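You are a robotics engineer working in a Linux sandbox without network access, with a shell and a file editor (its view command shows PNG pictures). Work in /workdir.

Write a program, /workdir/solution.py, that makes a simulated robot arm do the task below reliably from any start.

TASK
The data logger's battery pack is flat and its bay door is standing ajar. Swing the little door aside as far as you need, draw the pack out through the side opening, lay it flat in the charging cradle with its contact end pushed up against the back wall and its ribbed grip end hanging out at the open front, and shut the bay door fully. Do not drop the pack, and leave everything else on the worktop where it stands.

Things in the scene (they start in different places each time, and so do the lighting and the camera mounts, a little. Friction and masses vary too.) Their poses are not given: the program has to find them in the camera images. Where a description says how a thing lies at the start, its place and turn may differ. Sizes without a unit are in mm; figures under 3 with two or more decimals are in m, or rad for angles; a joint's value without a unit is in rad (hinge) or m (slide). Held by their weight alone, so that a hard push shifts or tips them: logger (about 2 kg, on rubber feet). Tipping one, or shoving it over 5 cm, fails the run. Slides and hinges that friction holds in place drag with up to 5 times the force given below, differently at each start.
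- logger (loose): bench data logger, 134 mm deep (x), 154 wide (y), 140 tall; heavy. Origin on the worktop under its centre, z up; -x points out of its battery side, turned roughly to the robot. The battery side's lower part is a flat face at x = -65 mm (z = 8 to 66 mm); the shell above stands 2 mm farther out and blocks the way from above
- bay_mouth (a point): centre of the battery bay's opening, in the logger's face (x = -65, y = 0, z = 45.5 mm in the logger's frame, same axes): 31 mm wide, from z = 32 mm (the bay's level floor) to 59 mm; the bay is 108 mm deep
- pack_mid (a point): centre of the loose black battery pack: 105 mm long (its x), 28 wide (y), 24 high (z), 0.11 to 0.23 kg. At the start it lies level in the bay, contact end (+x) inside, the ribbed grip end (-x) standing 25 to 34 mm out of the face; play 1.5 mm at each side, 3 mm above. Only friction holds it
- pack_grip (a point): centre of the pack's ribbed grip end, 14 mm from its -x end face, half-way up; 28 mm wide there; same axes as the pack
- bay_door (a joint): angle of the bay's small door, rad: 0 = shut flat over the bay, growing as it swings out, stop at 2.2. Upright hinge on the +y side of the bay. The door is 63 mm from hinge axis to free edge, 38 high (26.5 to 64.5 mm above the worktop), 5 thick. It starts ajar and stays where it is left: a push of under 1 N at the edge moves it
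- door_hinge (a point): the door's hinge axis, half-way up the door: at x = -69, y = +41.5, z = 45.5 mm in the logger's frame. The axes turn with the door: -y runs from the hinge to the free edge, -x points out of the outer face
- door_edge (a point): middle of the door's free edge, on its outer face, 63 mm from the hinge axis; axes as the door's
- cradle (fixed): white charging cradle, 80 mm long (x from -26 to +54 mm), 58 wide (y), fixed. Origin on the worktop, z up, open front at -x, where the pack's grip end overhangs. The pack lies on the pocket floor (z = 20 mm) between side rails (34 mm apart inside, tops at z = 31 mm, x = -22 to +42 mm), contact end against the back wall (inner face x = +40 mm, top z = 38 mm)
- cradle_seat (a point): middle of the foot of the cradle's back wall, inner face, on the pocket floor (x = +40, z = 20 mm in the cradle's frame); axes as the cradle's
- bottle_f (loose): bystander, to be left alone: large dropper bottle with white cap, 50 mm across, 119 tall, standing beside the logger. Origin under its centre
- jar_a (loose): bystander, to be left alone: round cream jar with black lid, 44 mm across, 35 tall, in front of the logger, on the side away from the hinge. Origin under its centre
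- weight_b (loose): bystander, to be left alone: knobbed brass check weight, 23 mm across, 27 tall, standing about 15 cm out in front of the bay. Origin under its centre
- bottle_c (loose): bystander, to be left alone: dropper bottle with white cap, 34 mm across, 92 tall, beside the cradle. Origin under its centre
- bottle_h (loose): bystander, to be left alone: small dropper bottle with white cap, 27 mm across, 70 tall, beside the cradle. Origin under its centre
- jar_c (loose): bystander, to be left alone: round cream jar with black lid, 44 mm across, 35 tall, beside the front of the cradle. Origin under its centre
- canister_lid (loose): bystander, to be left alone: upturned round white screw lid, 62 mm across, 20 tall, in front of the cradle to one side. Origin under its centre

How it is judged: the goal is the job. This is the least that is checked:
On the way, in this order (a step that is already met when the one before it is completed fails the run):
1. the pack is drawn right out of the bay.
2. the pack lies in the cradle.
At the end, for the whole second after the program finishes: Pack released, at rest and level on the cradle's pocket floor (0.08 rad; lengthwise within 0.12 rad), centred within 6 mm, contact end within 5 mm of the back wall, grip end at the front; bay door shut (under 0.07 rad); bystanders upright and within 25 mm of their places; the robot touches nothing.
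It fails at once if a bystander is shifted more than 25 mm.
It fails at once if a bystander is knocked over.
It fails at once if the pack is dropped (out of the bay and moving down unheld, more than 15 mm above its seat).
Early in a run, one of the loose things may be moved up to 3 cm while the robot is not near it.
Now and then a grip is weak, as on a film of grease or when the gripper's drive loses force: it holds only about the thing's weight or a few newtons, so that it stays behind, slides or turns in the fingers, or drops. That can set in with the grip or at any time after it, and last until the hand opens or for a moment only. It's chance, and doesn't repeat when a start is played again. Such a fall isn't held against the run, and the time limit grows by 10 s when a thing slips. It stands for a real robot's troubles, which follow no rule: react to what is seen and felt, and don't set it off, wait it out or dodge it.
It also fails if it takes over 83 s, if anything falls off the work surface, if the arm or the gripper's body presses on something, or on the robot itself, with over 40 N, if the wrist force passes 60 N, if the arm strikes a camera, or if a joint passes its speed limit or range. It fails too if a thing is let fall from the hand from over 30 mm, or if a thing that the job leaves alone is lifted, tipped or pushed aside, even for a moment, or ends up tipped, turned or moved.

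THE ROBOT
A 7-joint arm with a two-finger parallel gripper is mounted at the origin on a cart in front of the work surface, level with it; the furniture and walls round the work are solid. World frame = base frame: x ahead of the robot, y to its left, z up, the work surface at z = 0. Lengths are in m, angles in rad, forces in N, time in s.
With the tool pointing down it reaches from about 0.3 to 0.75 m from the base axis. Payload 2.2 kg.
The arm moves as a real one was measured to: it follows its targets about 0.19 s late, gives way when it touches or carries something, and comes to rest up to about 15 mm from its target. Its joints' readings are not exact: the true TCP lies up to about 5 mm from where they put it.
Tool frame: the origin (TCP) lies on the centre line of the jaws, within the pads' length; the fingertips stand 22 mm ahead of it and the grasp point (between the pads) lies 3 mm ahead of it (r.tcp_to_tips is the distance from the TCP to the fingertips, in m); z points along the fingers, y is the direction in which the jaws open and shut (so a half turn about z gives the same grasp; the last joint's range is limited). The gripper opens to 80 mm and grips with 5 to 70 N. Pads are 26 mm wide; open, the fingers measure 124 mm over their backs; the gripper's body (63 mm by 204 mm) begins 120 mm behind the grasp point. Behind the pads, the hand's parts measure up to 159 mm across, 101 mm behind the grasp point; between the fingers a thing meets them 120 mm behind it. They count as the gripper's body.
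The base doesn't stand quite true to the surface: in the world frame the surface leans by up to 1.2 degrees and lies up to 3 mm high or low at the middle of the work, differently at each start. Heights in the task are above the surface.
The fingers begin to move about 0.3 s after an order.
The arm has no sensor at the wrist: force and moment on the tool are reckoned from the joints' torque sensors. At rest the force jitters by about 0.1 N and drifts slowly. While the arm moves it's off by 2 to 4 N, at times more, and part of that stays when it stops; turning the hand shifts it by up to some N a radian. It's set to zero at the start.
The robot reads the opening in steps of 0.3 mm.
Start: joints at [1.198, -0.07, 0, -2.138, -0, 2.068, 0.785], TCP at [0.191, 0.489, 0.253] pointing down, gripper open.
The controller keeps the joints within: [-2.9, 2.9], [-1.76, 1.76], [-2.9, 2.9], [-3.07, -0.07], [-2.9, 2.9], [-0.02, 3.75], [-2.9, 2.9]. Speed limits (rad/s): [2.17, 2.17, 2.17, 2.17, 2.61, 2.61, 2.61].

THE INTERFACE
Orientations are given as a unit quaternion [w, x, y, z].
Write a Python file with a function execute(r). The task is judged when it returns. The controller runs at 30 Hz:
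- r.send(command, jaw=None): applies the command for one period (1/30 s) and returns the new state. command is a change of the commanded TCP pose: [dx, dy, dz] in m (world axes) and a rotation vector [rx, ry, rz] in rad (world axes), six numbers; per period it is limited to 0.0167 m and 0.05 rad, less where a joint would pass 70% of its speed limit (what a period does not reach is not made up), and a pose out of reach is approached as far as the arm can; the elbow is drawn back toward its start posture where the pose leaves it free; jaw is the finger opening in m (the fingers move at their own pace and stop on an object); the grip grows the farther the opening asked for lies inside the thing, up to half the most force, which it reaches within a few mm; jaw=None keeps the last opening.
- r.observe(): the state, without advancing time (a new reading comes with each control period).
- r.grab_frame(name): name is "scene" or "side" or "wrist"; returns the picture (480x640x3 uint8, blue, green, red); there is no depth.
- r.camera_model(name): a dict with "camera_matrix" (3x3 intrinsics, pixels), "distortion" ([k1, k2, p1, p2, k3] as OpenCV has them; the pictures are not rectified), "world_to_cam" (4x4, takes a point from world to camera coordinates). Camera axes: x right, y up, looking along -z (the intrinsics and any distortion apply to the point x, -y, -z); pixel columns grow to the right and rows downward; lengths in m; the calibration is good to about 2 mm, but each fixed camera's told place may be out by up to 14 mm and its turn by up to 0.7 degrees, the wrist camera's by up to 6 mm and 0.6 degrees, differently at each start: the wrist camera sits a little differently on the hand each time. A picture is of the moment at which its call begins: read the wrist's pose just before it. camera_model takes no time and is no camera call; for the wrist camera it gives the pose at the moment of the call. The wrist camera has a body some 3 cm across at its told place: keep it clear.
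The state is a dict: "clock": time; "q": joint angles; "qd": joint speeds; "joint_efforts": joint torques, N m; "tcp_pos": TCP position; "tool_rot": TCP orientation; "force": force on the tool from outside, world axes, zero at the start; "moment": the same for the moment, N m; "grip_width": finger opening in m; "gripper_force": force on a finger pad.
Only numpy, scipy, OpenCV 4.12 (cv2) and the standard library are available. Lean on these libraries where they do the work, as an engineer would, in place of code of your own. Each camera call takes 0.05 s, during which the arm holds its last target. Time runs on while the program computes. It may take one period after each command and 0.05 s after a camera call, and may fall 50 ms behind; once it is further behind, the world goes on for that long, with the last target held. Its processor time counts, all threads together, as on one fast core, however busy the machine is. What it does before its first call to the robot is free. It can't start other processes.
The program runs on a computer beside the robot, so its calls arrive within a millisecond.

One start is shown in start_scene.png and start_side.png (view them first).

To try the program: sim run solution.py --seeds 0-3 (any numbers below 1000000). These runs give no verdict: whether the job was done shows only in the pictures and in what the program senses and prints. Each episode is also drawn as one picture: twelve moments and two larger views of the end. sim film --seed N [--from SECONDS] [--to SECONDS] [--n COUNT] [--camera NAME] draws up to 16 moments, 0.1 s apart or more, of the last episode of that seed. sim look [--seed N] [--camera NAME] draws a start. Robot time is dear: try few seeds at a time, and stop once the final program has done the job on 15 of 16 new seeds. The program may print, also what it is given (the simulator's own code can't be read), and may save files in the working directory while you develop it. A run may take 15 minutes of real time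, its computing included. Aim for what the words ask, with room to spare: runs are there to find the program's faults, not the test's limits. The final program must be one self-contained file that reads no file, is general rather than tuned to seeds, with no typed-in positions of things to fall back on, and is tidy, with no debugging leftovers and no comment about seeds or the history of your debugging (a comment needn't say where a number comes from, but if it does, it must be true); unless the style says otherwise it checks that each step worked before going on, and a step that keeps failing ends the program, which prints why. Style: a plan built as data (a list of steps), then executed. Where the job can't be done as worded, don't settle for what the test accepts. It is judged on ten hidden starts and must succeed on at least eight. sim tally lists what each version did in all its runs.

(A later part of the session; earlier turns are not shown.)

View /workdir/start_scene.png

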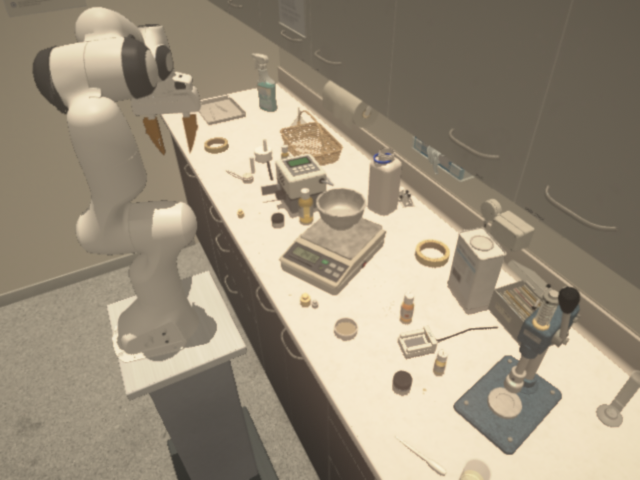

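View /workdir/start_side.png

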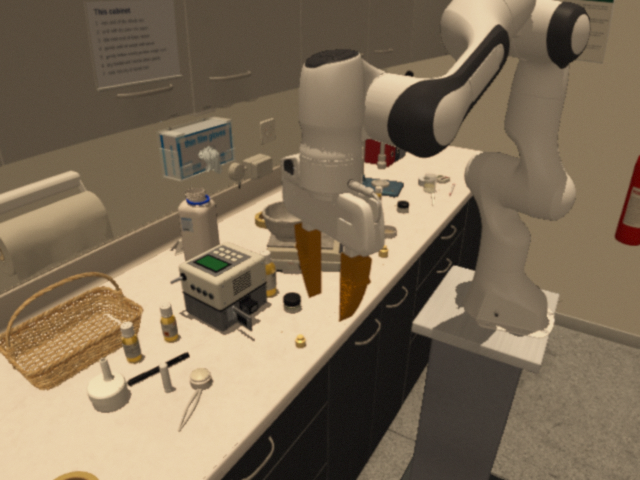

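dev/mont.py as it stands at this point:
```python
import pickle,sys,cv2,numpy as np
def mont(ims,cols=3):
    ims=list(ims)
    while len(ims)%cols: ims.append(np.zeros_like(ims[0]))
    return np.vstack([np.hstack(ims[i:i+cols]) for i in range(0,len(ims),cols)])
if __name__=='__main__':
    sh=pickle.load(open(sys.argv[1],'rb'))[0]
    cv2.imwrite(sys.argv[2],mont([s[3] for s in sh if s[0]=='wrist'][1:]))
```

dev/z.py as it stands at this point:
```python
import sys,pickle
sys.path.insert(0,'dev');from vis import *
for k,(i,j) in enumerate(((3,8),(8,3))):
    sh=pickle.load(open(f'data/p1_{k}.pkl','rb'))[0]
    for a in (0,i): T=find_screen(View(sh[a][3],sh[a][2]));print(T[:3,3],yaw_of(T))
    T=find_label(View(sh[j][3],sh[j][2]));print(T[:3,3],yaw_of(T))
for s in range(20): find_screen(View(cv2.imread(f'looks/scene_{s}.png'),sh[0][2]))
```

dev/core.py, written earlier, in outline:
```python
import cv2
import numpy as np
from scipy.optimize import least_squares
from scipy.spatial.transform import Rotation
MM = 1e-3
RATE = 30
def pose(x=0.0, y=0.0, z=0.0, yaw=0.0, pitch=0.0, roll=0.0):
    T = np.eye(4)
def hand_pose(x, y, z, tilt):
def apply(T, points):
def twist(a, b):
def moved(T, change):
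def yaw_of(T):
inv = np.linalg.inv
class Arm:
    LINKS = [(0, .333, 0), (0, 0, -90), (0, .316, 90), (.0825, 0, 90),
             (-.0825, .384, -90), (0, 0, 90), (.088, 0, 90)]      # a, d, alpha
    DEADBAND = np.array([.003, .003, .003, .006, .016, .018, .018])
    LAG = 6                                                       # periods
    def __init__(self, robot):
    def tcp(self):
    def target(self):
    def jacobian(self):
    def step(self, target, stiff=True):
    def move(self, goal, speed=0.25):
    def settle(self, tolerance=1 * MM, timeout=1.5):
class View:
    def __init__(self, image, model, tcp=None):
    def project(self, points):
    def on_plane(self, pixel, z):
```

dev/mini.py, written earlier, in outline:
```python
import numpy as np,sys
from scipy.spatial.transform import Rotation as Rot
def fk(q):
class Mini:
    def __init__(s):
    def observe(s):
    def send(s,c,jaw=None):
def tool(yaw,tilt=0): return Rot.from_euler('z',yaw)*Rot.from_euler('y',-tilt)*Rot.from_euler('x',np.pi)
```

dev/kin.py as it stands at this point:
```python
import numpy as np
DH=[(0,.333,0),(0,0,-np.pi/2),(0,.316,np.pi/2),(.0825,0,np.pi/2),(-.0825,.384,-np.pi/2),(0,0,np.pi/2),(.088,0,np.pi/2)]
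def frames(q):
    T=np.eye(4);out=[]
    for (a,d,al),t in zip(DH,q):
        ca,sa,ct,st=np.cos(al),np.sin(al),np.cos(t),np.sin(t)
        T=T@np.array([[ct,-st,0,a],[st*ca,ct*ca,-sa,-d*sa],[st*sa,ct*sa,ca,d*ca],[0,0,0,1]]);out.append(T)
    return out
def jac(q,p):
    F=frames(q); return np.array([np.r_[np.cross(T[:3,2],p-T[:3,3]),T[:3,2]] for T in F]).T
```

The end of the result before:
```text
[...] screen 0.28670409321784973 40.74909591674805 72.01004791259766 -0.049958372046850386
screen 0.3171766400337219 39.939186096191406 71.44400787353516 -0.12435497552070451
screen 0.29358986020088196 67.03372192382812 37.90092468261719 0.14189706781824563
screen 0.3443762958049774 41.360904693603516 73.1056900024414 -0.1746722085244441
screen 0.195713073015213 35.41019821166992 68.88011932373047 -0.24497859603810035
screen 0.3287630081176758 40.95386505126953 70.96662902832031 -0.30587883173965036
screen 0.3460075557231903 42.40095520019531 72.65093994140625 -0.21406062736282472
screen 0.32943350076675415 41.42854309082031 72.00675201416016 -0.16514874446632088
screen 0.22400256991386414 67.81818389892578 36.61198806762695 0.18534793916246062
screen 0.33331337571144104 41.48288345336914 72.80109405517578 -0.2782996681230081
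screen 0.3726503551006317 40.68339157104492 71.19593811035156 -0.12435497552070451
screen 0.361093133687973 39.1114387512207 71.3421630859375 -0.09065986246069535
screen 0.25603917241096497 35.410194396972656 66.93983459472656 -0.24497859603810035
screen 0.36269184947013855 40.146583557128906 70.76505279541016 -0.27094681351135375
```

```bash
cd /workdir; sim run dev/probe2.py --seeds 2-3; cat > dev/z.py <<'E'
import sys,pickle,cv2
sys.path.insert(0,'dev');from mont import mont
sh=pickle.load(open(sys.argv[1],'rb'))[0]
cv2.imwrite(sys.argv[2],cv2.resize(mont([s[3] for s in sh[1:]],4),None,fx=.78,fy=.78,interpolation=cv2.INTER_AREA))
E
python3 dev/z.py data/p2_0.pkl pics/a.png;python3 dev/z.py data/p2_1.pkl pics/b.png
```

View /workdir/pics/a.png

View /workdir/pics/b.png

```text
seed 2: stopped at 3.03 s: the arm or the gripper's body pressed on something with over 40 N (arm wrist2 on wall_cab_a_c5) (3.03 s)
  peaks (forces smoothed over 0.04 s; joint_speed as a share of its limit): {'wrist_N': 7.43, 'joint_speed': 0.34}
  printed:
    screen 0.31505051255226135 42.196651458740234 73.312255859375 -0.22347663287096342
    [0.595 0.373 0.   ] -0.2234766328709634
    1.8 +0.43 [ 0.279  0.627  0.713 -3.094 -0.123  0.353] [ 0.902  0.155 -0.181 -1.857 -0.155  2.123  1.808] [-3.732 -2.476 -1.366]
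    screen 0.3475470542907715 37.812477111816406 71.12144470214844 -0.21406062736282472
    [0.594 0.337 0.   ] -0.21406062736282475
seed 3: ran (37.65 s)
  peaks (forces smoothed over 0.04 s; joint_speed as a share of its limit): {'wrist_N': 6.09, 'joint_speed': 0.7}
  printed:
    screen 0.3289492130279541 72.90483093261719 39.51228332519531 0.06656816654816056
    [ 0.564 -0.251  0.   ] 0.06656816654816056
    1.6 +0.27 [ 0.394  0.599  0.468  0.163 -2.581 -2.002] [ 0.72  -0.104 -0.218 -2.184 -0.15   2.25   1.369] [-1.126 -4.191 -2.005]
    label 0.6678069233894348
    [0.4   0.299 0.   ] -0.1047197551196598
    2.9 +1.50 [-1.077 -0.325  0.827 -0.031 -0.044 -1.046] [ 0.704  0.03  -0.063 -2.368  0.003  2.398  1.527] [-0.352 -3.994 -2.166]
    5.5 +1.50 [ 0.046  0.374 -1.167 -0.838  3.332 -0.726] [ 0.702 -0.154 -0.048 -2.584 -0.025  2.533  0.864] [ 2.166 -1.37  -2.126]
    8.8 +0.47 [ 0.307 -0.068  0.876 -1.005 -2.496  6.588] [ 0.668 -0.009  0.084 -2.389 -0.14   2.374  2.45 ] [-1.476 -2.699 -2.479]
    10.4 +1.50 [ 0.069 -0.94   0.397 -0.445 -6.702 13.698] [ 0.263 -0.259  0.726 -2.763 -1.102  2.642  2.875] [-0.687 -2.075 -2.474]
    12.7 +0.90 [ 0.216 -0.81   0.101 -0.132 -4.363  4.643] [ 0.324 -0.001  0.449 -2.669 -0.972  2.773  2.567] [ 0.674 -2.097 -3.113]
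    16.9 +1.07 [ 0.422 -0.592 -0.63   4.441 -1.359  1.479] [ 0.01  -0.226 -0.537 -2.28  -0.011  2.253  0.2  ] [ 0.985 -0.901 -0.248]
    screen 0.31920742988586426 70.22504425048828 37.27585220336914 0.05549850445065063
    [ 0.57  -0.254  0.   ] 0.05549850445065064
    18.8 +1.50 [ 2.629 -0.458  2.353 -1.464  0.931  1.028] [-0.221  0.198 -0.229 -1.898  0.053  2.091  0.258] [-0.221 -3.353 -1.096]
    21.3 +1.50 [-3.446 -1.357 -1.482  4.73   2.712 -4.958] [-0.472  0.164 -0.071 -1.888  0.118  2.089 -0.474] [ 0.486 -1.08  -1.408]
    24.3 +1.40 [-0.717  0.629  0.044 -7.469 -1.954  0.683] [-0.384  0.008 -0.002 -2.105 -0.012  2.207  0.951] [-0.192 -2.886 -1.612]
    26.8 +1.50 [ -2.598  -2.714  -2.349  -5.555 -31.497  40.352] [-0.154 -0.267 -0.427 -2.671  0.727  2.825 -0.474] [-0.077 -5.626 -2.167]
    28.9 +1.50 [ -1.715  -0.945  -0.91   -5.411 -30.899  36.012] [-0.127 -0.363 -0.499 -2.739  1.081  2.852 -0.867] [ 0.27  -1.829 -0.338]
    31.1 +1.50 [ -1.653   0.652   1.399   5.732 -32.562  39.415] [-0.348 -0.046 -0.179 -2.612  0.612  2.833 -0.321] [-0.722 -3.33  -2.437]
    33.1 +1.50 [ -2.028  -0.353  -0.553  -3.369 -36.689  41.894] [-0.463  0.044 -0.095 -2.575  0.764  2.849 -0.496] [ 0.609 -2.077 -2.848]
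seed 2 drawn, picture: /workdir/pics/film_6_2.png
seed 3 drawn, picture: /workdir/pics/film_6_3.png
2 run
Traceback (most recent call last):
  File "/workdir/dev/z.py", line 3, in <module>
    sh=pickle.load(open(sys.argv[1],'rb'))[0]
                   ~~~~^^^^^^^^^^^^^^^^^^
FileNotFoundError: [Errno 2] No such file or directory: 'data/p2_1.pkl'
```

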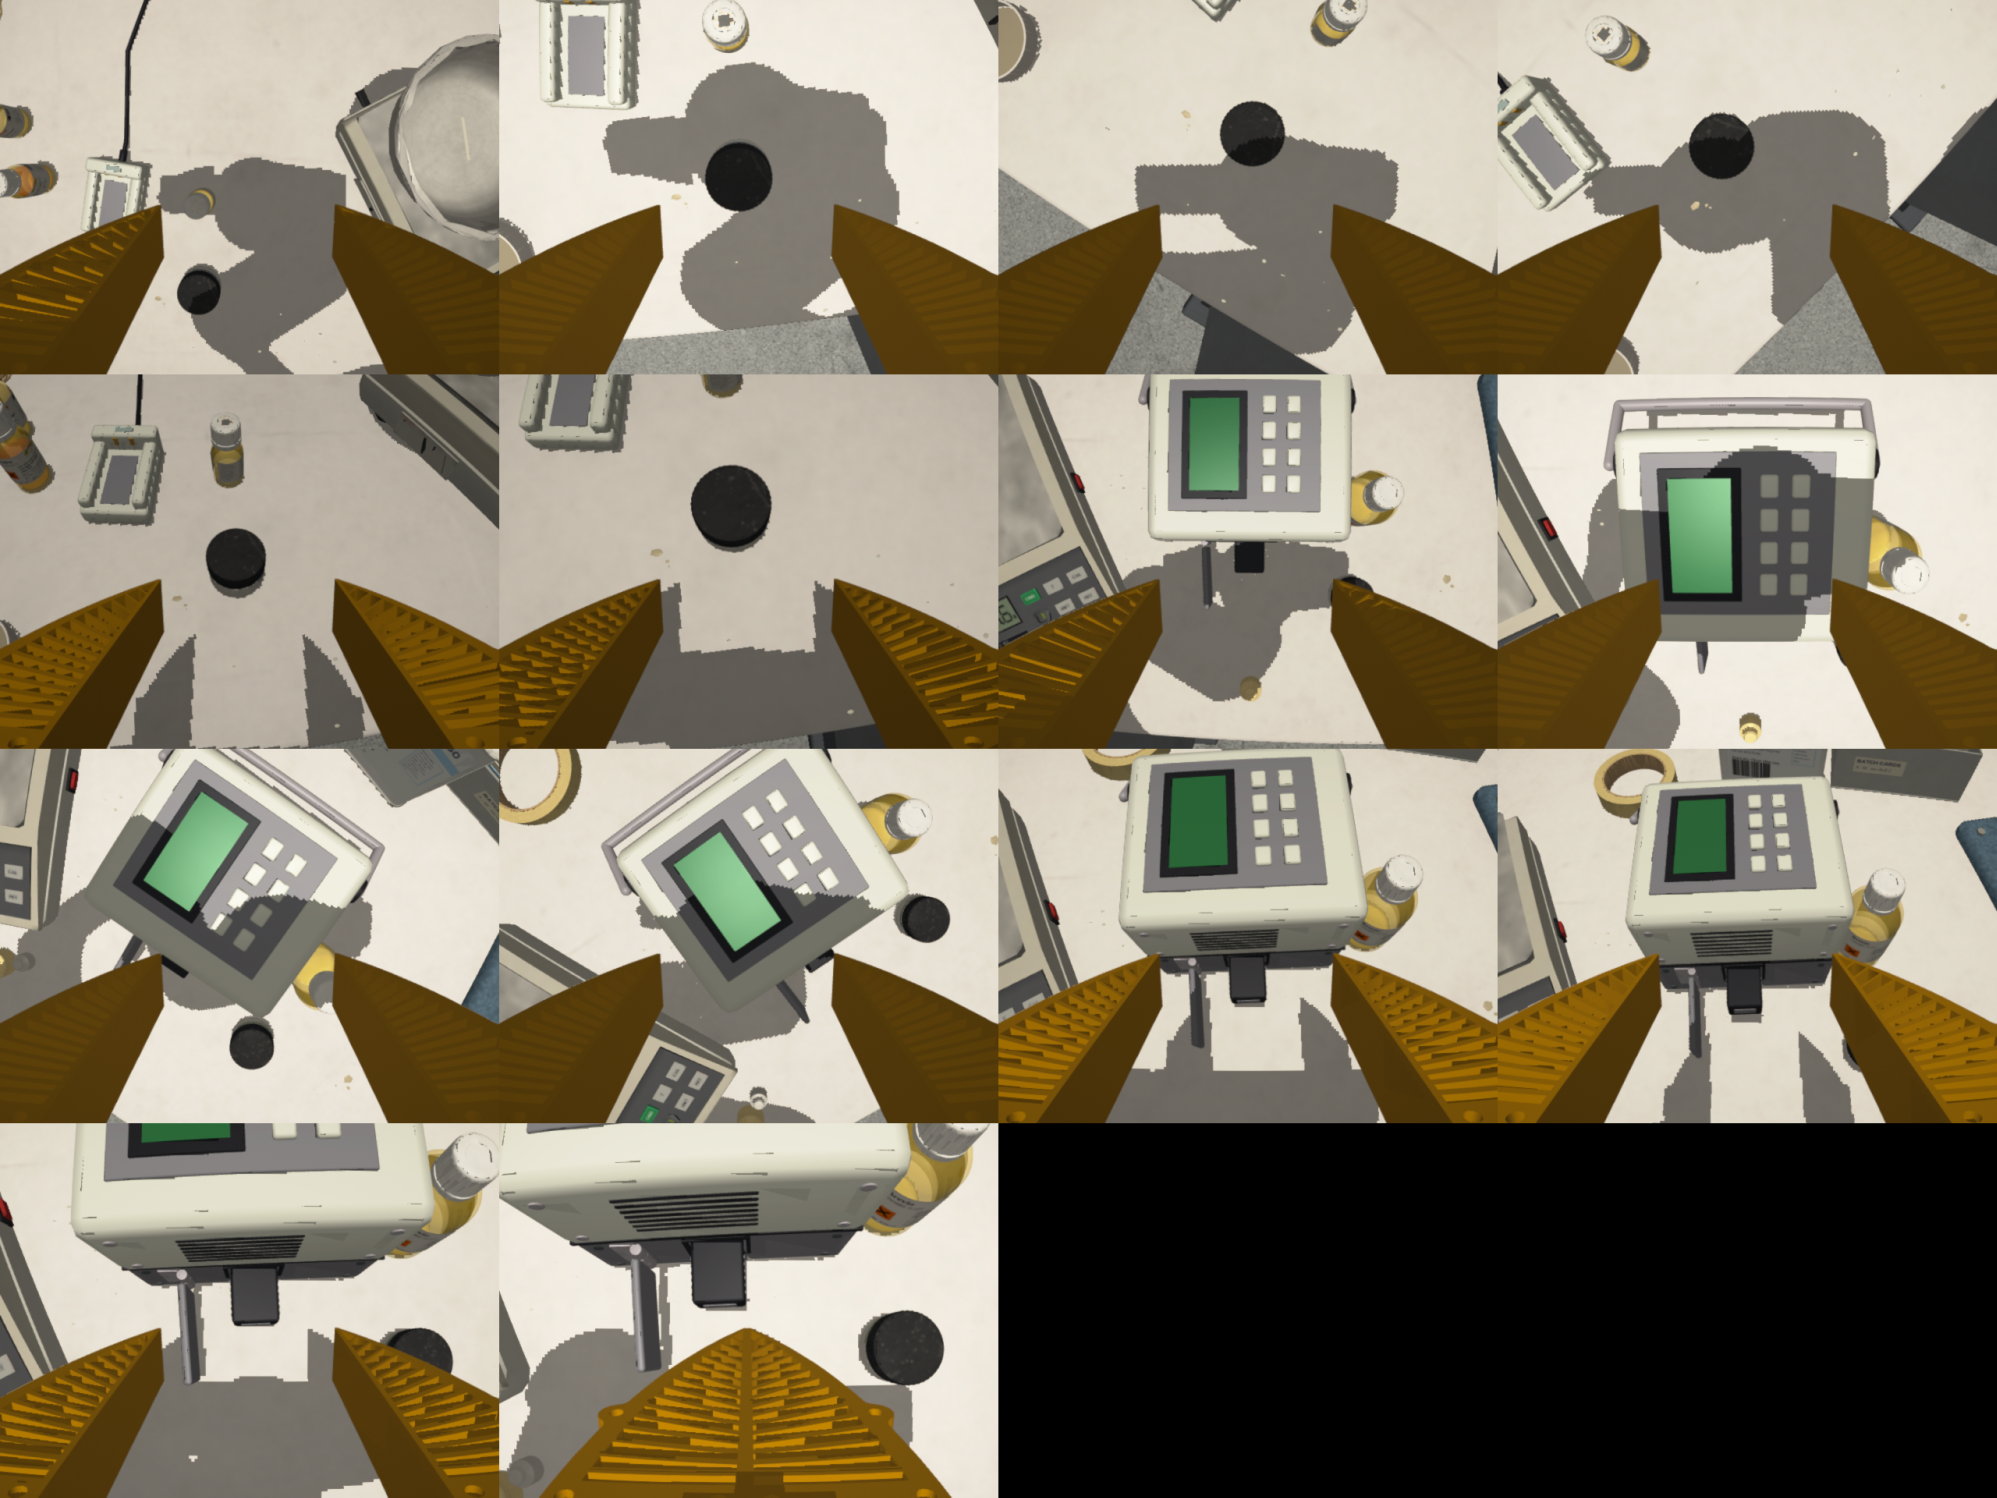

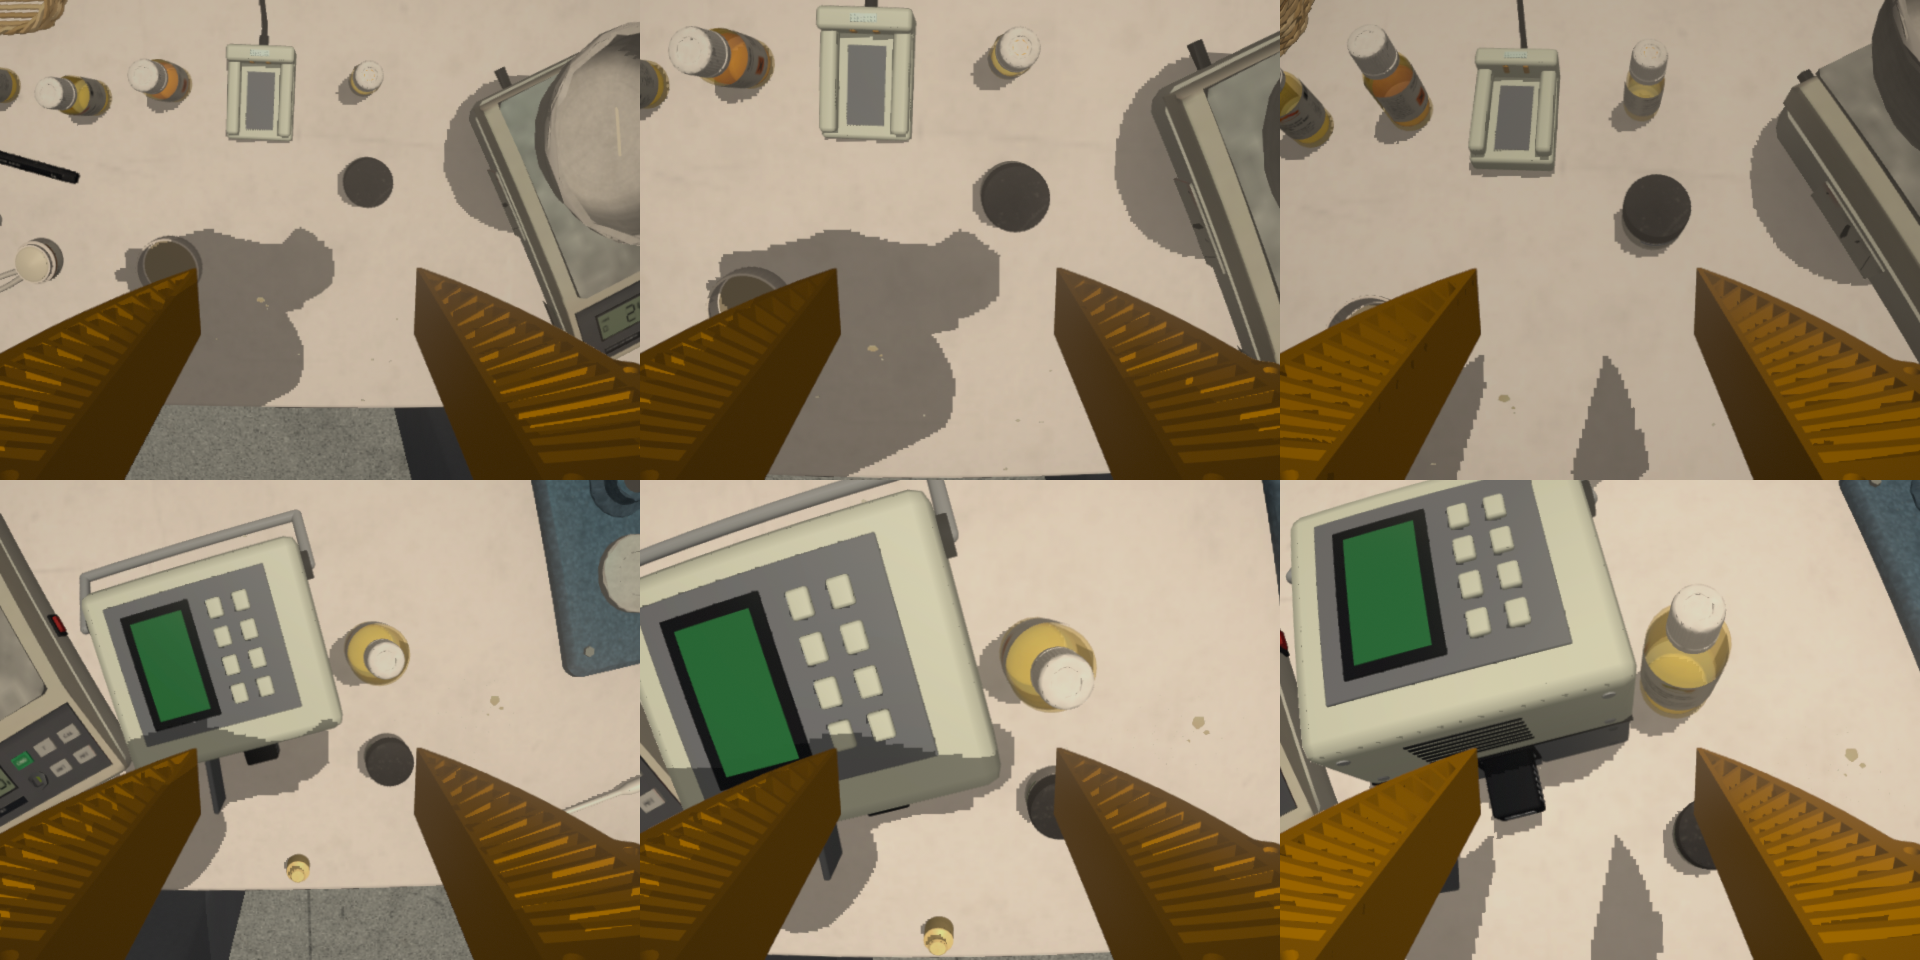

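```bash
cd /workdir; cat > dev/an3.py <<'E'
import pickle,sys
sys.path.insert(0,'dev');from core import *
np.set_printoptions(precision=1,suppress=True,linewidth=190)
sh,log=pickle.load(open(sys.argv[1],'rb'))[:2]
a,b=float(sys.argv[2]),float(sys.argv[3])
for s,t,c,e in log[::int(sys.argv[4])]:
    if a<s['clock']<b: print(f"{s['clock']:.2f}",e*1000,twist(t,c)*1000,s['qd']*100,s['force'])
E
python3 dev/an3.py data/p2_0.pkl 2.3 4.5 2;echo; python3 dev/an3.py data/p2_0.pkl 18.3 20.5 2
```

```text
2.33 [-1.7 -0.2 -4.2 -0.7  2.2  1.8] [ -2.1   7.5  -5.6  19.6  -0.6 -18.5] [ -0.1   6.7  13.1 -20.1  12.5   9.9  15.7] [-0.1 -3.9 -0. ]
2.40 [-2.2 -0.6 -5.1 -1.4  2.9 -0. ] [ -2.5   7.1  -6.3  18.7  -0.1 -20.1] [  0.1  10.4  17.2 -27.5  14.9  16.6  21.3] [ 0.8 -5.6 -0.5]
2.47 [-2.3 -1.3 -5.1 -1.8  3.5 -1.9] [ -2.6   6.4  -6.2  18.    0.4 -22. ] [  0.   14.4  19.7 -32.   17.2  21.2  25.3] [ 1.9 -3.9 -1.8]
2.53 [-2.1 -1.8 -4.1 -1.5  3.6 -3. ] [ -2.6   5.9  -5.5  17.7   0.6 -23.4] [  0.1  17.7  20.4 -33.7  19.6  23.3  26.4] [ 0.4 -3.5 -0.8]
2.60 [-1.7 -1.7 -2.8 -0.7  3.1 -3.3] [ -2.4   5.7  -4.5  17.6   0.2 -24.3] [  0.1  20.2  20.  -32.3  22.   24.1  25.1] [ 1.1 -1.8 -1. ]
2.67 [-1.5 -1.2 -1.6  0.2  2.3 -3. ] [ -2.3   5.9  -3.7  17.6  -0.3 -24.8] [  1.3  21.4  18.1 -29.5  23.7  23.8  22.6] [-0.9 -3.3 -2.9]
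2.73 [-1.4 -0.4 -1.   0.9  1.7 -2.5] [ -2.3   6.2  -3.2  17.4  -0.8 -25.1] [  3.1  21.7  15.8 -25.7  24.2  22.8  20.2] [ 0.2 -3.7 -2.7]
2.80 [-1.4  0.2 -0.8  1.2  1.4 -1.9] [ -2.3   6.4  -3.1  16.9  -1.1 -25.4] [  4.2  21.3  14.2 -21.5  23.3  21.3  17.8] [ 0.6 -5.1 -1. ]
2.87 [-1.2  0.5 -0.8  1.3  1.4 -1.4] [ -2.    6.2  -3.1  16.3  -1.2 -25.9] [  4.5  20.3  12.7 -17.   20.7  18.7  15.3] [ 1.3 -4.2 -0.6]
2.93 [-0.9  0.5 -0.7  1.6  1.2 -1. ] [ -0.8   4.4  -2.1  13.7  -1.5 -17.3] [  3.8  18.1  10.5 -12.3  16.6  15.3  12.4] [ 0.7 -3.9 -2. ]
3.00 [-0.5  0.4 -0.3  2.4  0.6 -0.6] [ 0.1  2.7 -0.3 10.  -1.7 -3.6] [ 1.9 14.2  7.2 -6.8  8.8  8.5  4.6] [ 0.6 -3.6 -3. ]
3.07 [-0.1  0.7  0.6  5.  -0.7 -3.3] [  0.9   3.8   1.   16.1  -4.2 -11.6] [-0.1  8.2  2.3 -0.5 -0.   0.3 -0. ] [ 0.8 -2.9 -2.9]
3.13 [-0.4  1.7  1.1  8.9 -1.8 -6.6] [  1.    5.7   1.7  23.9  -7.6 -22.6] [-0.4  1.2  0.2  0.1  2.7  0.5 -0. ] [ 1.8 -4.  -2.5]
3.20 [-0.7  1.9  1.   8.3 -1.9 -5.8] [  0.5   6.1   1.6  24.2  -8.1 -23.5] [-0.1  0.3 -0.1  0.   7.1  7.7 -0. ] [ 1.7 -3.8 -2. ]
3.27 [-1.4  0.6  0.6  3.2 -0.2 -2.5] [ -1.6   3.2   0.6  12.9  -2.3 -17.4] [-0.1  0.1 -0.1 -0.2  4.6  5.4  0. ] [ 1.  -4.6 -2.4]
3.33 [-1.9 -0.3  0.3 -0.3  1.2 -0.3] [-4.2 -0.2 -0.5 -0.8  4.5 -9.9] [ 0.   0.3 -0.  -0.   0.2 -0.4  0. ] [ 0.5 -4.7 -2.5]
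3.40 [-1.9 -0.3  0.3 -0.4  1.3 -0.2] [-4.4 -0.4 -0.5 -1.2  4.7 -9.6] [ 0.1  0.1  0.  -0.2 -0.  -0.3 -0.1] [ 0.5 -4.7 -2.5]
3.47 [-1.8 -0.3  0.4 -0.3  1.1 -0.2] [-4.6 -0.4 -0.4 -1.1  4.6 -9.7] [ 0.1 -0.   0.2 -0.8 -0.2  0.   0. ] [ 0.6 -4.6 -2.5]
3.53 [-1.6 -0.2  0.6 -0.1  0.8 -0.4] [-4.4 -0.3 -0.  -0.8  4.2 -9.9] [-0.  -0.   0.5 -0.7 -0.  -0.   0.1] [ 0.9 -4.7 -2.3]
3.60 [-1.3 -0.2  0.7  0.2  0.4 -0.7] [ -4.2  -0.2   0.3  -0.4   3.7 -10.4] [ 0.   0.   0.8 -0.3 -0.   0.   0.1] [ 0.7 -4.4 -2.4]
3.67 [-1.1 -0.3  0.8  0.3  0.2 -1.2] [ -4.   -0.5   0.5  -0.2   3.5 -11.1] [-0.5 -0.1  1.1  0.1  0.1  0.   0. ] [ 0.4 -4.5 -2.5]
3.73 [-1.  -0.5  0.8  0.3  0.2 -1.6] [ -4.   -0.7   0.6  -0.3   3.5 -11.8] [-1.3  0.1  1.4  0.   0.   0.   0. ] [ 0.4 -4.4 -2.6]
3.80 [-0.9 -0.5  0.8  0.2  0.2 -1.7] [ -4.1  -0.9   0.7  -0.3   3.5 -12.2] [-2.  -0.   1.5 -0.   0.  -0.  -0. ] [ 0.4 -4.4 -2.6]
3.87 [-1.  -0.4  0.8  0.2  0.2 -1.4] [ -4.3  -0.8   0.8  -0.4   3.4 -12. ] [-2.3 -0.1  1.6  0.  -0.  -0.  -0.1] [ 0.1 -4.2 -2.7]
3.93 [-1.1 -0.2  0.8  0.2  0.2 -1. ] [ -4.5  -0.6   0.9  -0.4   3.4 -11.6] [-2.4 -0.   1.8 -0.  -0.   0.1  0. ] [ 0.3 -4.1 -2.7]
4.00 [-1.2 -0.1  0.8  0.2  0.1 -0.6] [ -4.8  -0.5   1.   -0.6   3.3 -11.1] [-2.1  0.1  2.  -0.  -0.1  0.   0. ] [ 0.3 -3.9 -2.7]
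4.07 [-1.2 -0.1  0.8  0.1  0.1 -0.6] [ -5.   -0.5   1.1  -0.6   3.2 -11.2] [-1.8  0.   2.3  0.   0.  -0.   0. ] [ 0.2 -3.9 -2.6]
4.13 [-1.1 -0.3  0.8  0.1  0.1 -1. ] [ -4.9  -0.7   1.2  -0.7   3.1 -11.8] [-1.5  0.   2.3  0.   0.   0.   0.1] [ 0.1 -4.1 -2.5]
4.20 [-1.  -0.5  0.8  0.1  0.  -1.5] [ -4.9  -1.    1.3  -0.8   3.  -12.6] [-1.4 -0.1  2.1  0.  -0.1  0.1 -0. ] [ 0.3 -3.8 -2.4]
4.27 [-0.9 -0.6  0.8  0.   0.  -1.8] [ -4.8  -1.3   1.4  -0.9   3.  -13.3] [-1.6 -0.   1.8 -0.  -0.  -0.   0.1] [ 0.3 -3.8 -2.4]
4.33 [-0.8 -0.6  0.8  0.  -0.  -1.9] [ -4.9  -1.5   1.5  -1.    2.9 -13.5] [-2.  -0.   1.4  0.   0.   0.1 -0. ] [-0.1 -4.  -2.5]
4.40 [-0.9 -0.5  0.8 -0.  -0.  -1.6] [ -5.1  -1.4   1.6  -1.1   2.8 -13.3] [-2.1  0.   1.3  0.   0.1  0.  -0. ] [-0.3 -4.  -2.2]

18.37 [ 3.6 -1.9 -2.2 -0.5  9.8  3.9] [  0.9   1.4  -3.2  22.6 -14.7  12.7] [-8.8 29.9 19.8 21.3 13.6 -5.7  1.8] [ 0.7 -2.9  0.2]
18.43 [ 5.9 -3.5 -4.3 -1.9 19.   2.6] [ 2.6  0.5 -4.6 21.6 -8.3 11.5] [ -6.5  49.   21.6  40.4  13.2 -18.9   8.1] [-0.4 -4.5 -0.5]
18.50 [ 8.7 -4.9 -6.7 -3.1 24.8  2.1] [ 4.6 -0.3 -6.4 20.5 -4.2 11.5] [ -5.2  68.4  23.3  60.5  13.1 -30.   12.9] [-0.3 -4.8 -1.2]
18.57 [10.7 -6.  -9.  -3.5 26.8  2.2] [ 6.  -0.9 -8.  19.3 -2.9 15.4] [ -5.5  85.2  24.8  77.7  13.2 -36.1  14.9] [-0.8 -3.3 -1.1]
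18.63 [ 11.   -6.5 -10.5  -2.2  26.    2.2] [ 6.2 -1.1 -9.1 17.8 -3.6 32.4] [ -6.9  95.6  25.6  88.2  12.  -36.9  13.6] [-0.2 -2.  -1.1]
18.70 [  9.5  -6.4 -10.4   1.2  23.5   0.3] [ 4.4 -2.1 -9.  19.4 -5.4 39.3] [ -8.8  97.4  25.5  89.2   8.5 -33.1   5.2] [-1.6 -0.9 -1.1]
18.77 [ 6.5 -6.1 -8.1  6.3 19.5 -7.6] [ 0.9 -4.8 -7.5 23.2 -8.1 28.7] [-10.4  89.6  23.4  80.2   6.3 -26.8   0.5] [ 0.1 -1.5 -1.8]
18.83 [  3.2  -5.4  -3.8  10.9  14.  -17. ] [ -1.8  -5.   -4.4  26.9 -11.9  11. ] [-12.1  72.6  17.9  62.7   5.1 -19.2   3.9] [ 2.5 -1.3 -1.3]
18.90 [  0.2  -3.8   1.8  13.7   7.  -19.7] [ -3.9  -4.1  -0.4  29.6 -16.5  -3.5] [-14.1  48.   11.7  38.9   6.5  -6.8   6.8] [ 2.2 -1.5 -3. ]
18.97 [ -0.3  -0.8   6.2  13.2   6.5 -11.7] [ -3.9  -1.5   3.7  30.2 -17.4   3.7] [-18.6   8.1   7.3   9.5   0.6 -14.1   8.1] [ 0.5 -2.2 -2.6]
19.03 [ 2.8  2.7  6.9 10.   0.9  0. ] [ -0.3   3.4   5.2  29.2 -22.1  25.3] [-12.8  -2.8  15.5   0.6   5.9  -5.6   8.1] [ 0.7 -2.4 -2.5]
19.10 [ 3.2  2.4  6.2  6.9 -1.   4.2] [  0.3   3.5   5.   27.1 -23.   36.3] [-11.3  -3.4  13.2   1.4   1.   -6.7   0. ] [ 0.3 -2.9 -2.8]
19.17 [ 3.4  1.   5.2  3.6 -1.6  3.2] [  0.3   2.    4.2  23.5 -21.8  34.2] [-12.   -3.   13.5   2.   -0.   -2.6  -0. ] [ 0.1 -3.6 -3. ]
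19.23 [2.9 0.3 4.  1.8 0.2 2.3] [ -0.2   0.7   3.4  19.3 -18.4  31.5] [-11.5  -1.8  12.5   1.5  -0.    0.1   0. ] [-0.6 -3.7 -2.2]
19.30 [2.2 0.  3.2 0.6 2.3 1.7] [ -0.9  -0.6   3.1  14.1 -14.2  29.6] [-10.4  -0.7  11.3   0.1  -0.1   0.2  -0. ] [-0.6 -3.7 -1.8]
19.37 [ 2.  -0.4  3.1 -0.8  3.1  1.3] [ -1.4  -2.    3.4   8.8 -11.   27.9] [-9.2 -0.5 10.1  0.1 -0.  -0.   0.1] [-0.9 -3.9 -1.9]
19.43 [ 1.8 -0.7  3.1 -2.   3.7  0.9] [-1.7 -3.1  3.8  4.4 -8.4 26.3] [-8.6 -0.5  9.   0.1 -2.2 -0.  -0. ] [-0.7 -4.  -1.6]
19.50 [ 1.8 -0.7  3.1 -2.   3.7 -0. ] [-1.5 -3.1  4.1  4.2 -7.9 22.9] [-8.6 -0.5  8.7  0.1 -5.1 -0.   0.3] [-0.6 -4.1 -2.1]
19.57 [ 2.1 -0.2  3.1 -0.5  2.9 -1.3] [ -0.6  -1.8   4.5   9.1 -10.2  18. ] [-8.8 -0.6  9.   0.1 -4.4 -0.1  3.2] [-0.4 -4.  -1.8]
19.63 [ 2.2  0.2  3.   0.6  2.4 -0.7] [  0.2  -0.7   4.8  13.  -11.9  19. ] [-9.  -0.5  9.9  0.1 -0.   0.   4.5] [-0.4 -4.3 -1.9]
19.70 [ 2.1 -0.1  3.  -0.4  2.9  1.6] [ 0.  -1.7  5.1  9.4 -9.8 28.4] [-9.6 -0.7 10.5  0.1 -0.  -0.7  2.5] [-0.1 -3.8 -1.4]
19.77 [ 2.  -0.5  2.9 -1.8  3.3  2.6] [-0.3 -2.9  5.4  4.6 -7.3 33.2] [-9.6 -0.8 10.4  0.2 -0.6 -1.1 -0. ] [ 0.1 -4.  -1.4]
19.83 [ 2.  -0.9  2.9 -2.8  3.2  1.9] [-0.2 -3.7  5.7  1.9 -6.1 30. ] [-9.2 -0.7  9.4  0.3 -5.4 -1.   0.1] [ 0.2 -3.7 -1.4]
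19.90 [ 2.3 -0.5  2.8 -1.5  2.1  0. ] [ 0.8 -2.6  6.   6.2 -8.6 23.3] [-8.6 -0.6  8.6  0.2 -6.2 -0.6 -0. ] [ 0.9 -3.2 -0.9]
19.97 [ 2.7  0.1  2.6  0.3  0.9 -1.9] [  2.1  -0.7   6.2  13.4 -12.5  15.7] [-8.1 -0.5  8.8  0.2 -1.3 -0.3  2.2] [ 0.5 -2.7 -0.8]
20.03 [ 2.7 -0.   2.6 -0.1  0.9 -1.2] [  2.3  -1.    6.5  12.2 -11.9  17.9] [-8.5 -0.5  9.4  0.   0.1 -0.5  5.5] [ 0.2 -2.5 -0.5]
20.10 [ 2.5 -0.4  2.5 -1.3  1.3  1.8] [ 2.1 -2.2  6.7  7.6 -9.7 30. ] [-8.5 -0.6  9.3  0.1 -0.  -0.7  3.3] [ 0.2 -3.  -1.2]
20.17 [ 2.4 -0.8  2.5 -2.6  1.6  3.5] [ 2.  -3.4  7.   3.2 -7.8 37.4] [-8.  -0.5  8.7  0.1 -0.8 -0.3 -0.1] [ 0.1 -3.  -1. ]
20.23 [ 2.4 -1.   2.4 -3.1  1.7  2.7] [ 2.1 -4.   7.3  1.3 -7.  34.7] [-7.9 -0.5  8.1  0.3 -5.2 -0.2 -0.1] [-0.4 -3.  -1.1]
20.35 [ 2.6 -0.5  2.4 -1.5  0.9  1. ] [  3.4  -2.5   7.7   8.9 -11.9  47. ] [-6.9 -0.4  7.3  0.1 -2.2 -0.2 -0. ] [-1.  -2.6 -1.3]
20.42 [ 2.9  0.1  2.2  0.4 -0.  -1.3] [  6.4  -1.    9.5  17.9 -24.5  37.7] [-5.7 -0.3  6.4 -0.   0.3 -0.  -0. ] [-0.9 -2.6 -1.5]
20.48 [ 2.8 -0.1  2.2 -0.1  0.3 -1. ] [  9.3  -2.1  11.4  14.1 -34.8  37.2] [-8.4 -0.6  9.3  0.2  0.  -0.1 -2.3] [-0.8 -2.6 -1.8]
```

```bash
cd /workdir; cat > dev/ident.py <<'E'
import pickle,sys
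sys.path.insert(0,'dev');from core import *;from mini import fk;from kin import jac
from scipy.spatial.transform import Rotation as Rot
np.set_printoptions(precision=4,suppress=True,linewidth=190)
sh,log=pickle.load(open('data/p2_0.pkl','rb'))
q0=np.array([1.198,-.07,0,-2.138,0,2.068,.785])
p0,R0=fk(q0);s0=sh[0][1]
print(twist(log[0][2],np.block([[R0.as_matrix(),p0[:,None]],[np.array([[0,0,0,1]])]])))
def qcs(g,log):
    qc=log[0][0]['q'].copy();out=[]
    for s,t,c,e in log:
        for k in range(3):
            p,R=fk(qc);J=jac(qc,p);Ji=np.linalg.pinv(J)
            qc=qc+Ji@np.r_[c[:3,3]-p,(Rot.from_matrix(c[:3,:3])*R.inv()).as_rotvec()]+(k==0)*g*(np.eye(7)-Ji@J)@(q0-qc)
        out.append(qc)
    return np.array(out)
Q=np.array([l[0]['q'] for l in log]);QD=np.array([l[0]['qd'] for l in log]);t=np.array([l[0]['clock'] for l in log])
for g in (.005,.01,.02,.04):
    qc=qcs(g,log);print(g,np.std(qc-Q-.19*QD,0))
qc=qcs(.01,log)
print(np.abs(np.diff(qc,axis=0)).max(0)*30)
# residual of the command in task space at rest
for i in range(0,len(log),25):
    print(f'{t[i]:.1f}',(qc[i]-Q[i]-.19*QD[i])*1000,np.abs(np.diff(qc[max(i-25,0):i+2],axis=0)).max().round(3)*30)
E
python3 dev/ident.py
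```

```text
[-0.0027  0.0005 -0.0006 -0.0043  0.0048  0.0151]
0.005 [0.587  0.286  0.5825 0.0423 0.5625 0.0908 0.3229]
0.01 [0.5864 0.2821 0.574  0.047  0.496  0.1001 0.2755]
0.02 [0.3609 0.1725 0.4373 0.0483 0.4564 0.089  0.2476]
0.04 [0.3689 0.1713 0.4456 0.0478 0.4585 0.0879 0.2489]
[6.7424 2.1656 6.5538 1.0781 2.7641 1.252  2.1483]
0.1 [-2.0451 -2.0957 -1.086  -4.2296 -3.3782  6.0084 12.9235] 0.26999999999999996
0.9 [ 20.3905  -6.4693  -4.1775 -16.0617 -17.7509  22.4851  43.6981] 0.57
1.8 [ 89.3432  -6.2255 -63.3217  -2.2975 -21.0673  13.1318  31.8162] 0.57
2.6 [ 153.3786    0.4704 -150.4737    1.7473   14.632    18.8792   12.5679] 0.36
3.5 [ 169.666   -10.685  -164.3037  -11.185     7.0531   -3.913    11.0654] 0.3
4.3 [ 193.1198  -17.406  -189.5018  -14.5789    3.3499   -5.9633   16.3934] 0.03
5.2 [ 215.8699  -41.4675 -217.4749  -35.3811  -62.9595   18.9638   32.2408] 0.8999999999999999
6.0 [ 224.6925  -12.8708 -225.4442   -9.4394  -47.2285   -3.8714   45.1301] 0.7799999999999999
6.8 [ 221.034    -4.8816 -221.4254   -4.1101  -38.3619   -4.4748   40.235 ] 0.0
7.7 [ 220.0545   23.5999 -219.2422   33.7587  -55.9929  -33.3344   75.4983] 1.38
8.6 [ 235.0583   15.9672 -225.2293   21.2198  -17.521   -24.0329   14.2346] 1.41
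9.4 [ 245.8471   -8.0389 -227.8264  -17.0773  -51.8982   23.7539   46.4632] 0.6599999999999999
10.3 [ 287.5963   -8.7793 -305.2301   -1.9076  -60.0706  -40.4576   32.4699] 1.5
11.1 [ 652.6031   39.1302 -631.9162  -14.8077 -205.919  -126.4326  122.7431] 0.6599999999999999
11.9 [ 688.4709   49.9546 -677.6313  -10.3092 -225.3848 -142.0728  129.8464] 0.69
12.8 [ 685.3496  -52.0705 -635.7823  -33.9914  -37.385     1.8988   21.7538] 1.1099999999999999
13.7 [ 536.1027  -41.8963 -535.8233  -28.4716  -49.4889  -16.814    13.1781] 1.14
14.6 [ 351.572    10.6686 -311.7804  -35.0544 -188.0764   29.8255  128.2724] 1.38
15.4 [ 228.7153 -108.5983 -213.8566  -60.9231 -212.4923    7.1845  107.26  ] 0.7799999999999999
16.2 [ 312.9555  -95.7013 -264.2375   28.2849 -253.7271  -46.9669  148.6314] 0.9299999999999999
17.1 [ 512.8732 -291.8312 -445.5236  -10.6063 -379.1947  -49.7456  237.4701] 0.8099999999999999
17.9 [ 647.8915 -267.7952 -600.3776   -3.3829 -383.0198  -26.1233  226.3679] 0.09
18.8 [ 1757.78    -739.4523 -1640.4223   -17.9195  -521.2728   -67.5136   318.6862] 6.75
19.6 [ 1773.1693  -713.6899 -1595.2679    40.2736  -581.9503  -117.4873   360.1391] 0.44999999999999996
20.5 [ 1805.303   -781.7964 -1602.6372    61.0305  -636.8504  -132.6986   328.1386] 0.6
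21.3 [ 1852.9817  -906.7213 -1520.746     44.5034  -784.5608  -178.4413   537.9486] 1.05
22.1 [ 1815.0867  -910.1947 -1572.5902    38.5997  -776.7673  -176.1387   468.8722] 0.32999999999999996
23.0 [ 1843.5283  -879.8996 -1585.6973    13.9366  -776.3108  -141.4461   508.6651] 0.72
23.9 [ 1597.3659  -420.3963 -1513.9527   -52.4212  -468.1156    -4.4531   293.0861] 1.2
24.7 [ 1459.4428  -236.0084 -1412.2978   -63.9748  -289.5548    41.1902   176.5536] 0.8999999999999999
25.5 [ 1340.7635  -165.8604 -1309.401    -67.2843  -210.5192    54.4888   124.7152] 0.15
26.4 [ 894.8032 -357.1567 -997.4155  -44.1585 -948.0448   -7.6899  578.5311] 1.2
27.2 [  630.7735  -439.5502  -944.145    -70.0111 -1368.8809   107.6327   775.9211] 1.26
28.1 [  650.1908  -410.9517  -955.3705   -71.635  -1326.8263   124.1697   736.9287] 0.09
29.0 [  473.9656  -447.9879  -874.061    -95.1227 -1669.0577   185.2107   981.5996] 0.57
29.8 [  517.2189  -426.2521  -913.574    -89.2014 -1611.2129   196.6197   925.2535] 0.21
30.7 [  681.3735  -344.2657 -1006.1205   -60.9083 -1516.8765   180.1114   951.5393] 0.87
31.5 [ 1075.4957  -380.3723 -1307.0694   -84.108   -956.5725    98.4898   497.5735] 1.14
32.4 [ 1094.5803  -377.1004 -1329.8005   -81.8643  -926.2317   101.0908   473.2179] 0.06
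33.2 [ 1427.8101  -474.9126 -1666.4573   -68.4775 -1100.4561   168.5177   614.7962] 1.1099999999999999
34.1 [ 1398.782   -468.0965 -1667.1475   -98.7256 -1074.758    176.8036   568.2283] 0.3
34.9 [ 1443.74    -464.3585 -1707.2038   -99.4624 -1077.3922   180.2679   569.8487] 0.03
35.8 [ 1076.9787  -373.4258 -1217.3073   -54.0902  -640.5719     9.6252   288.4889] 1.83
```

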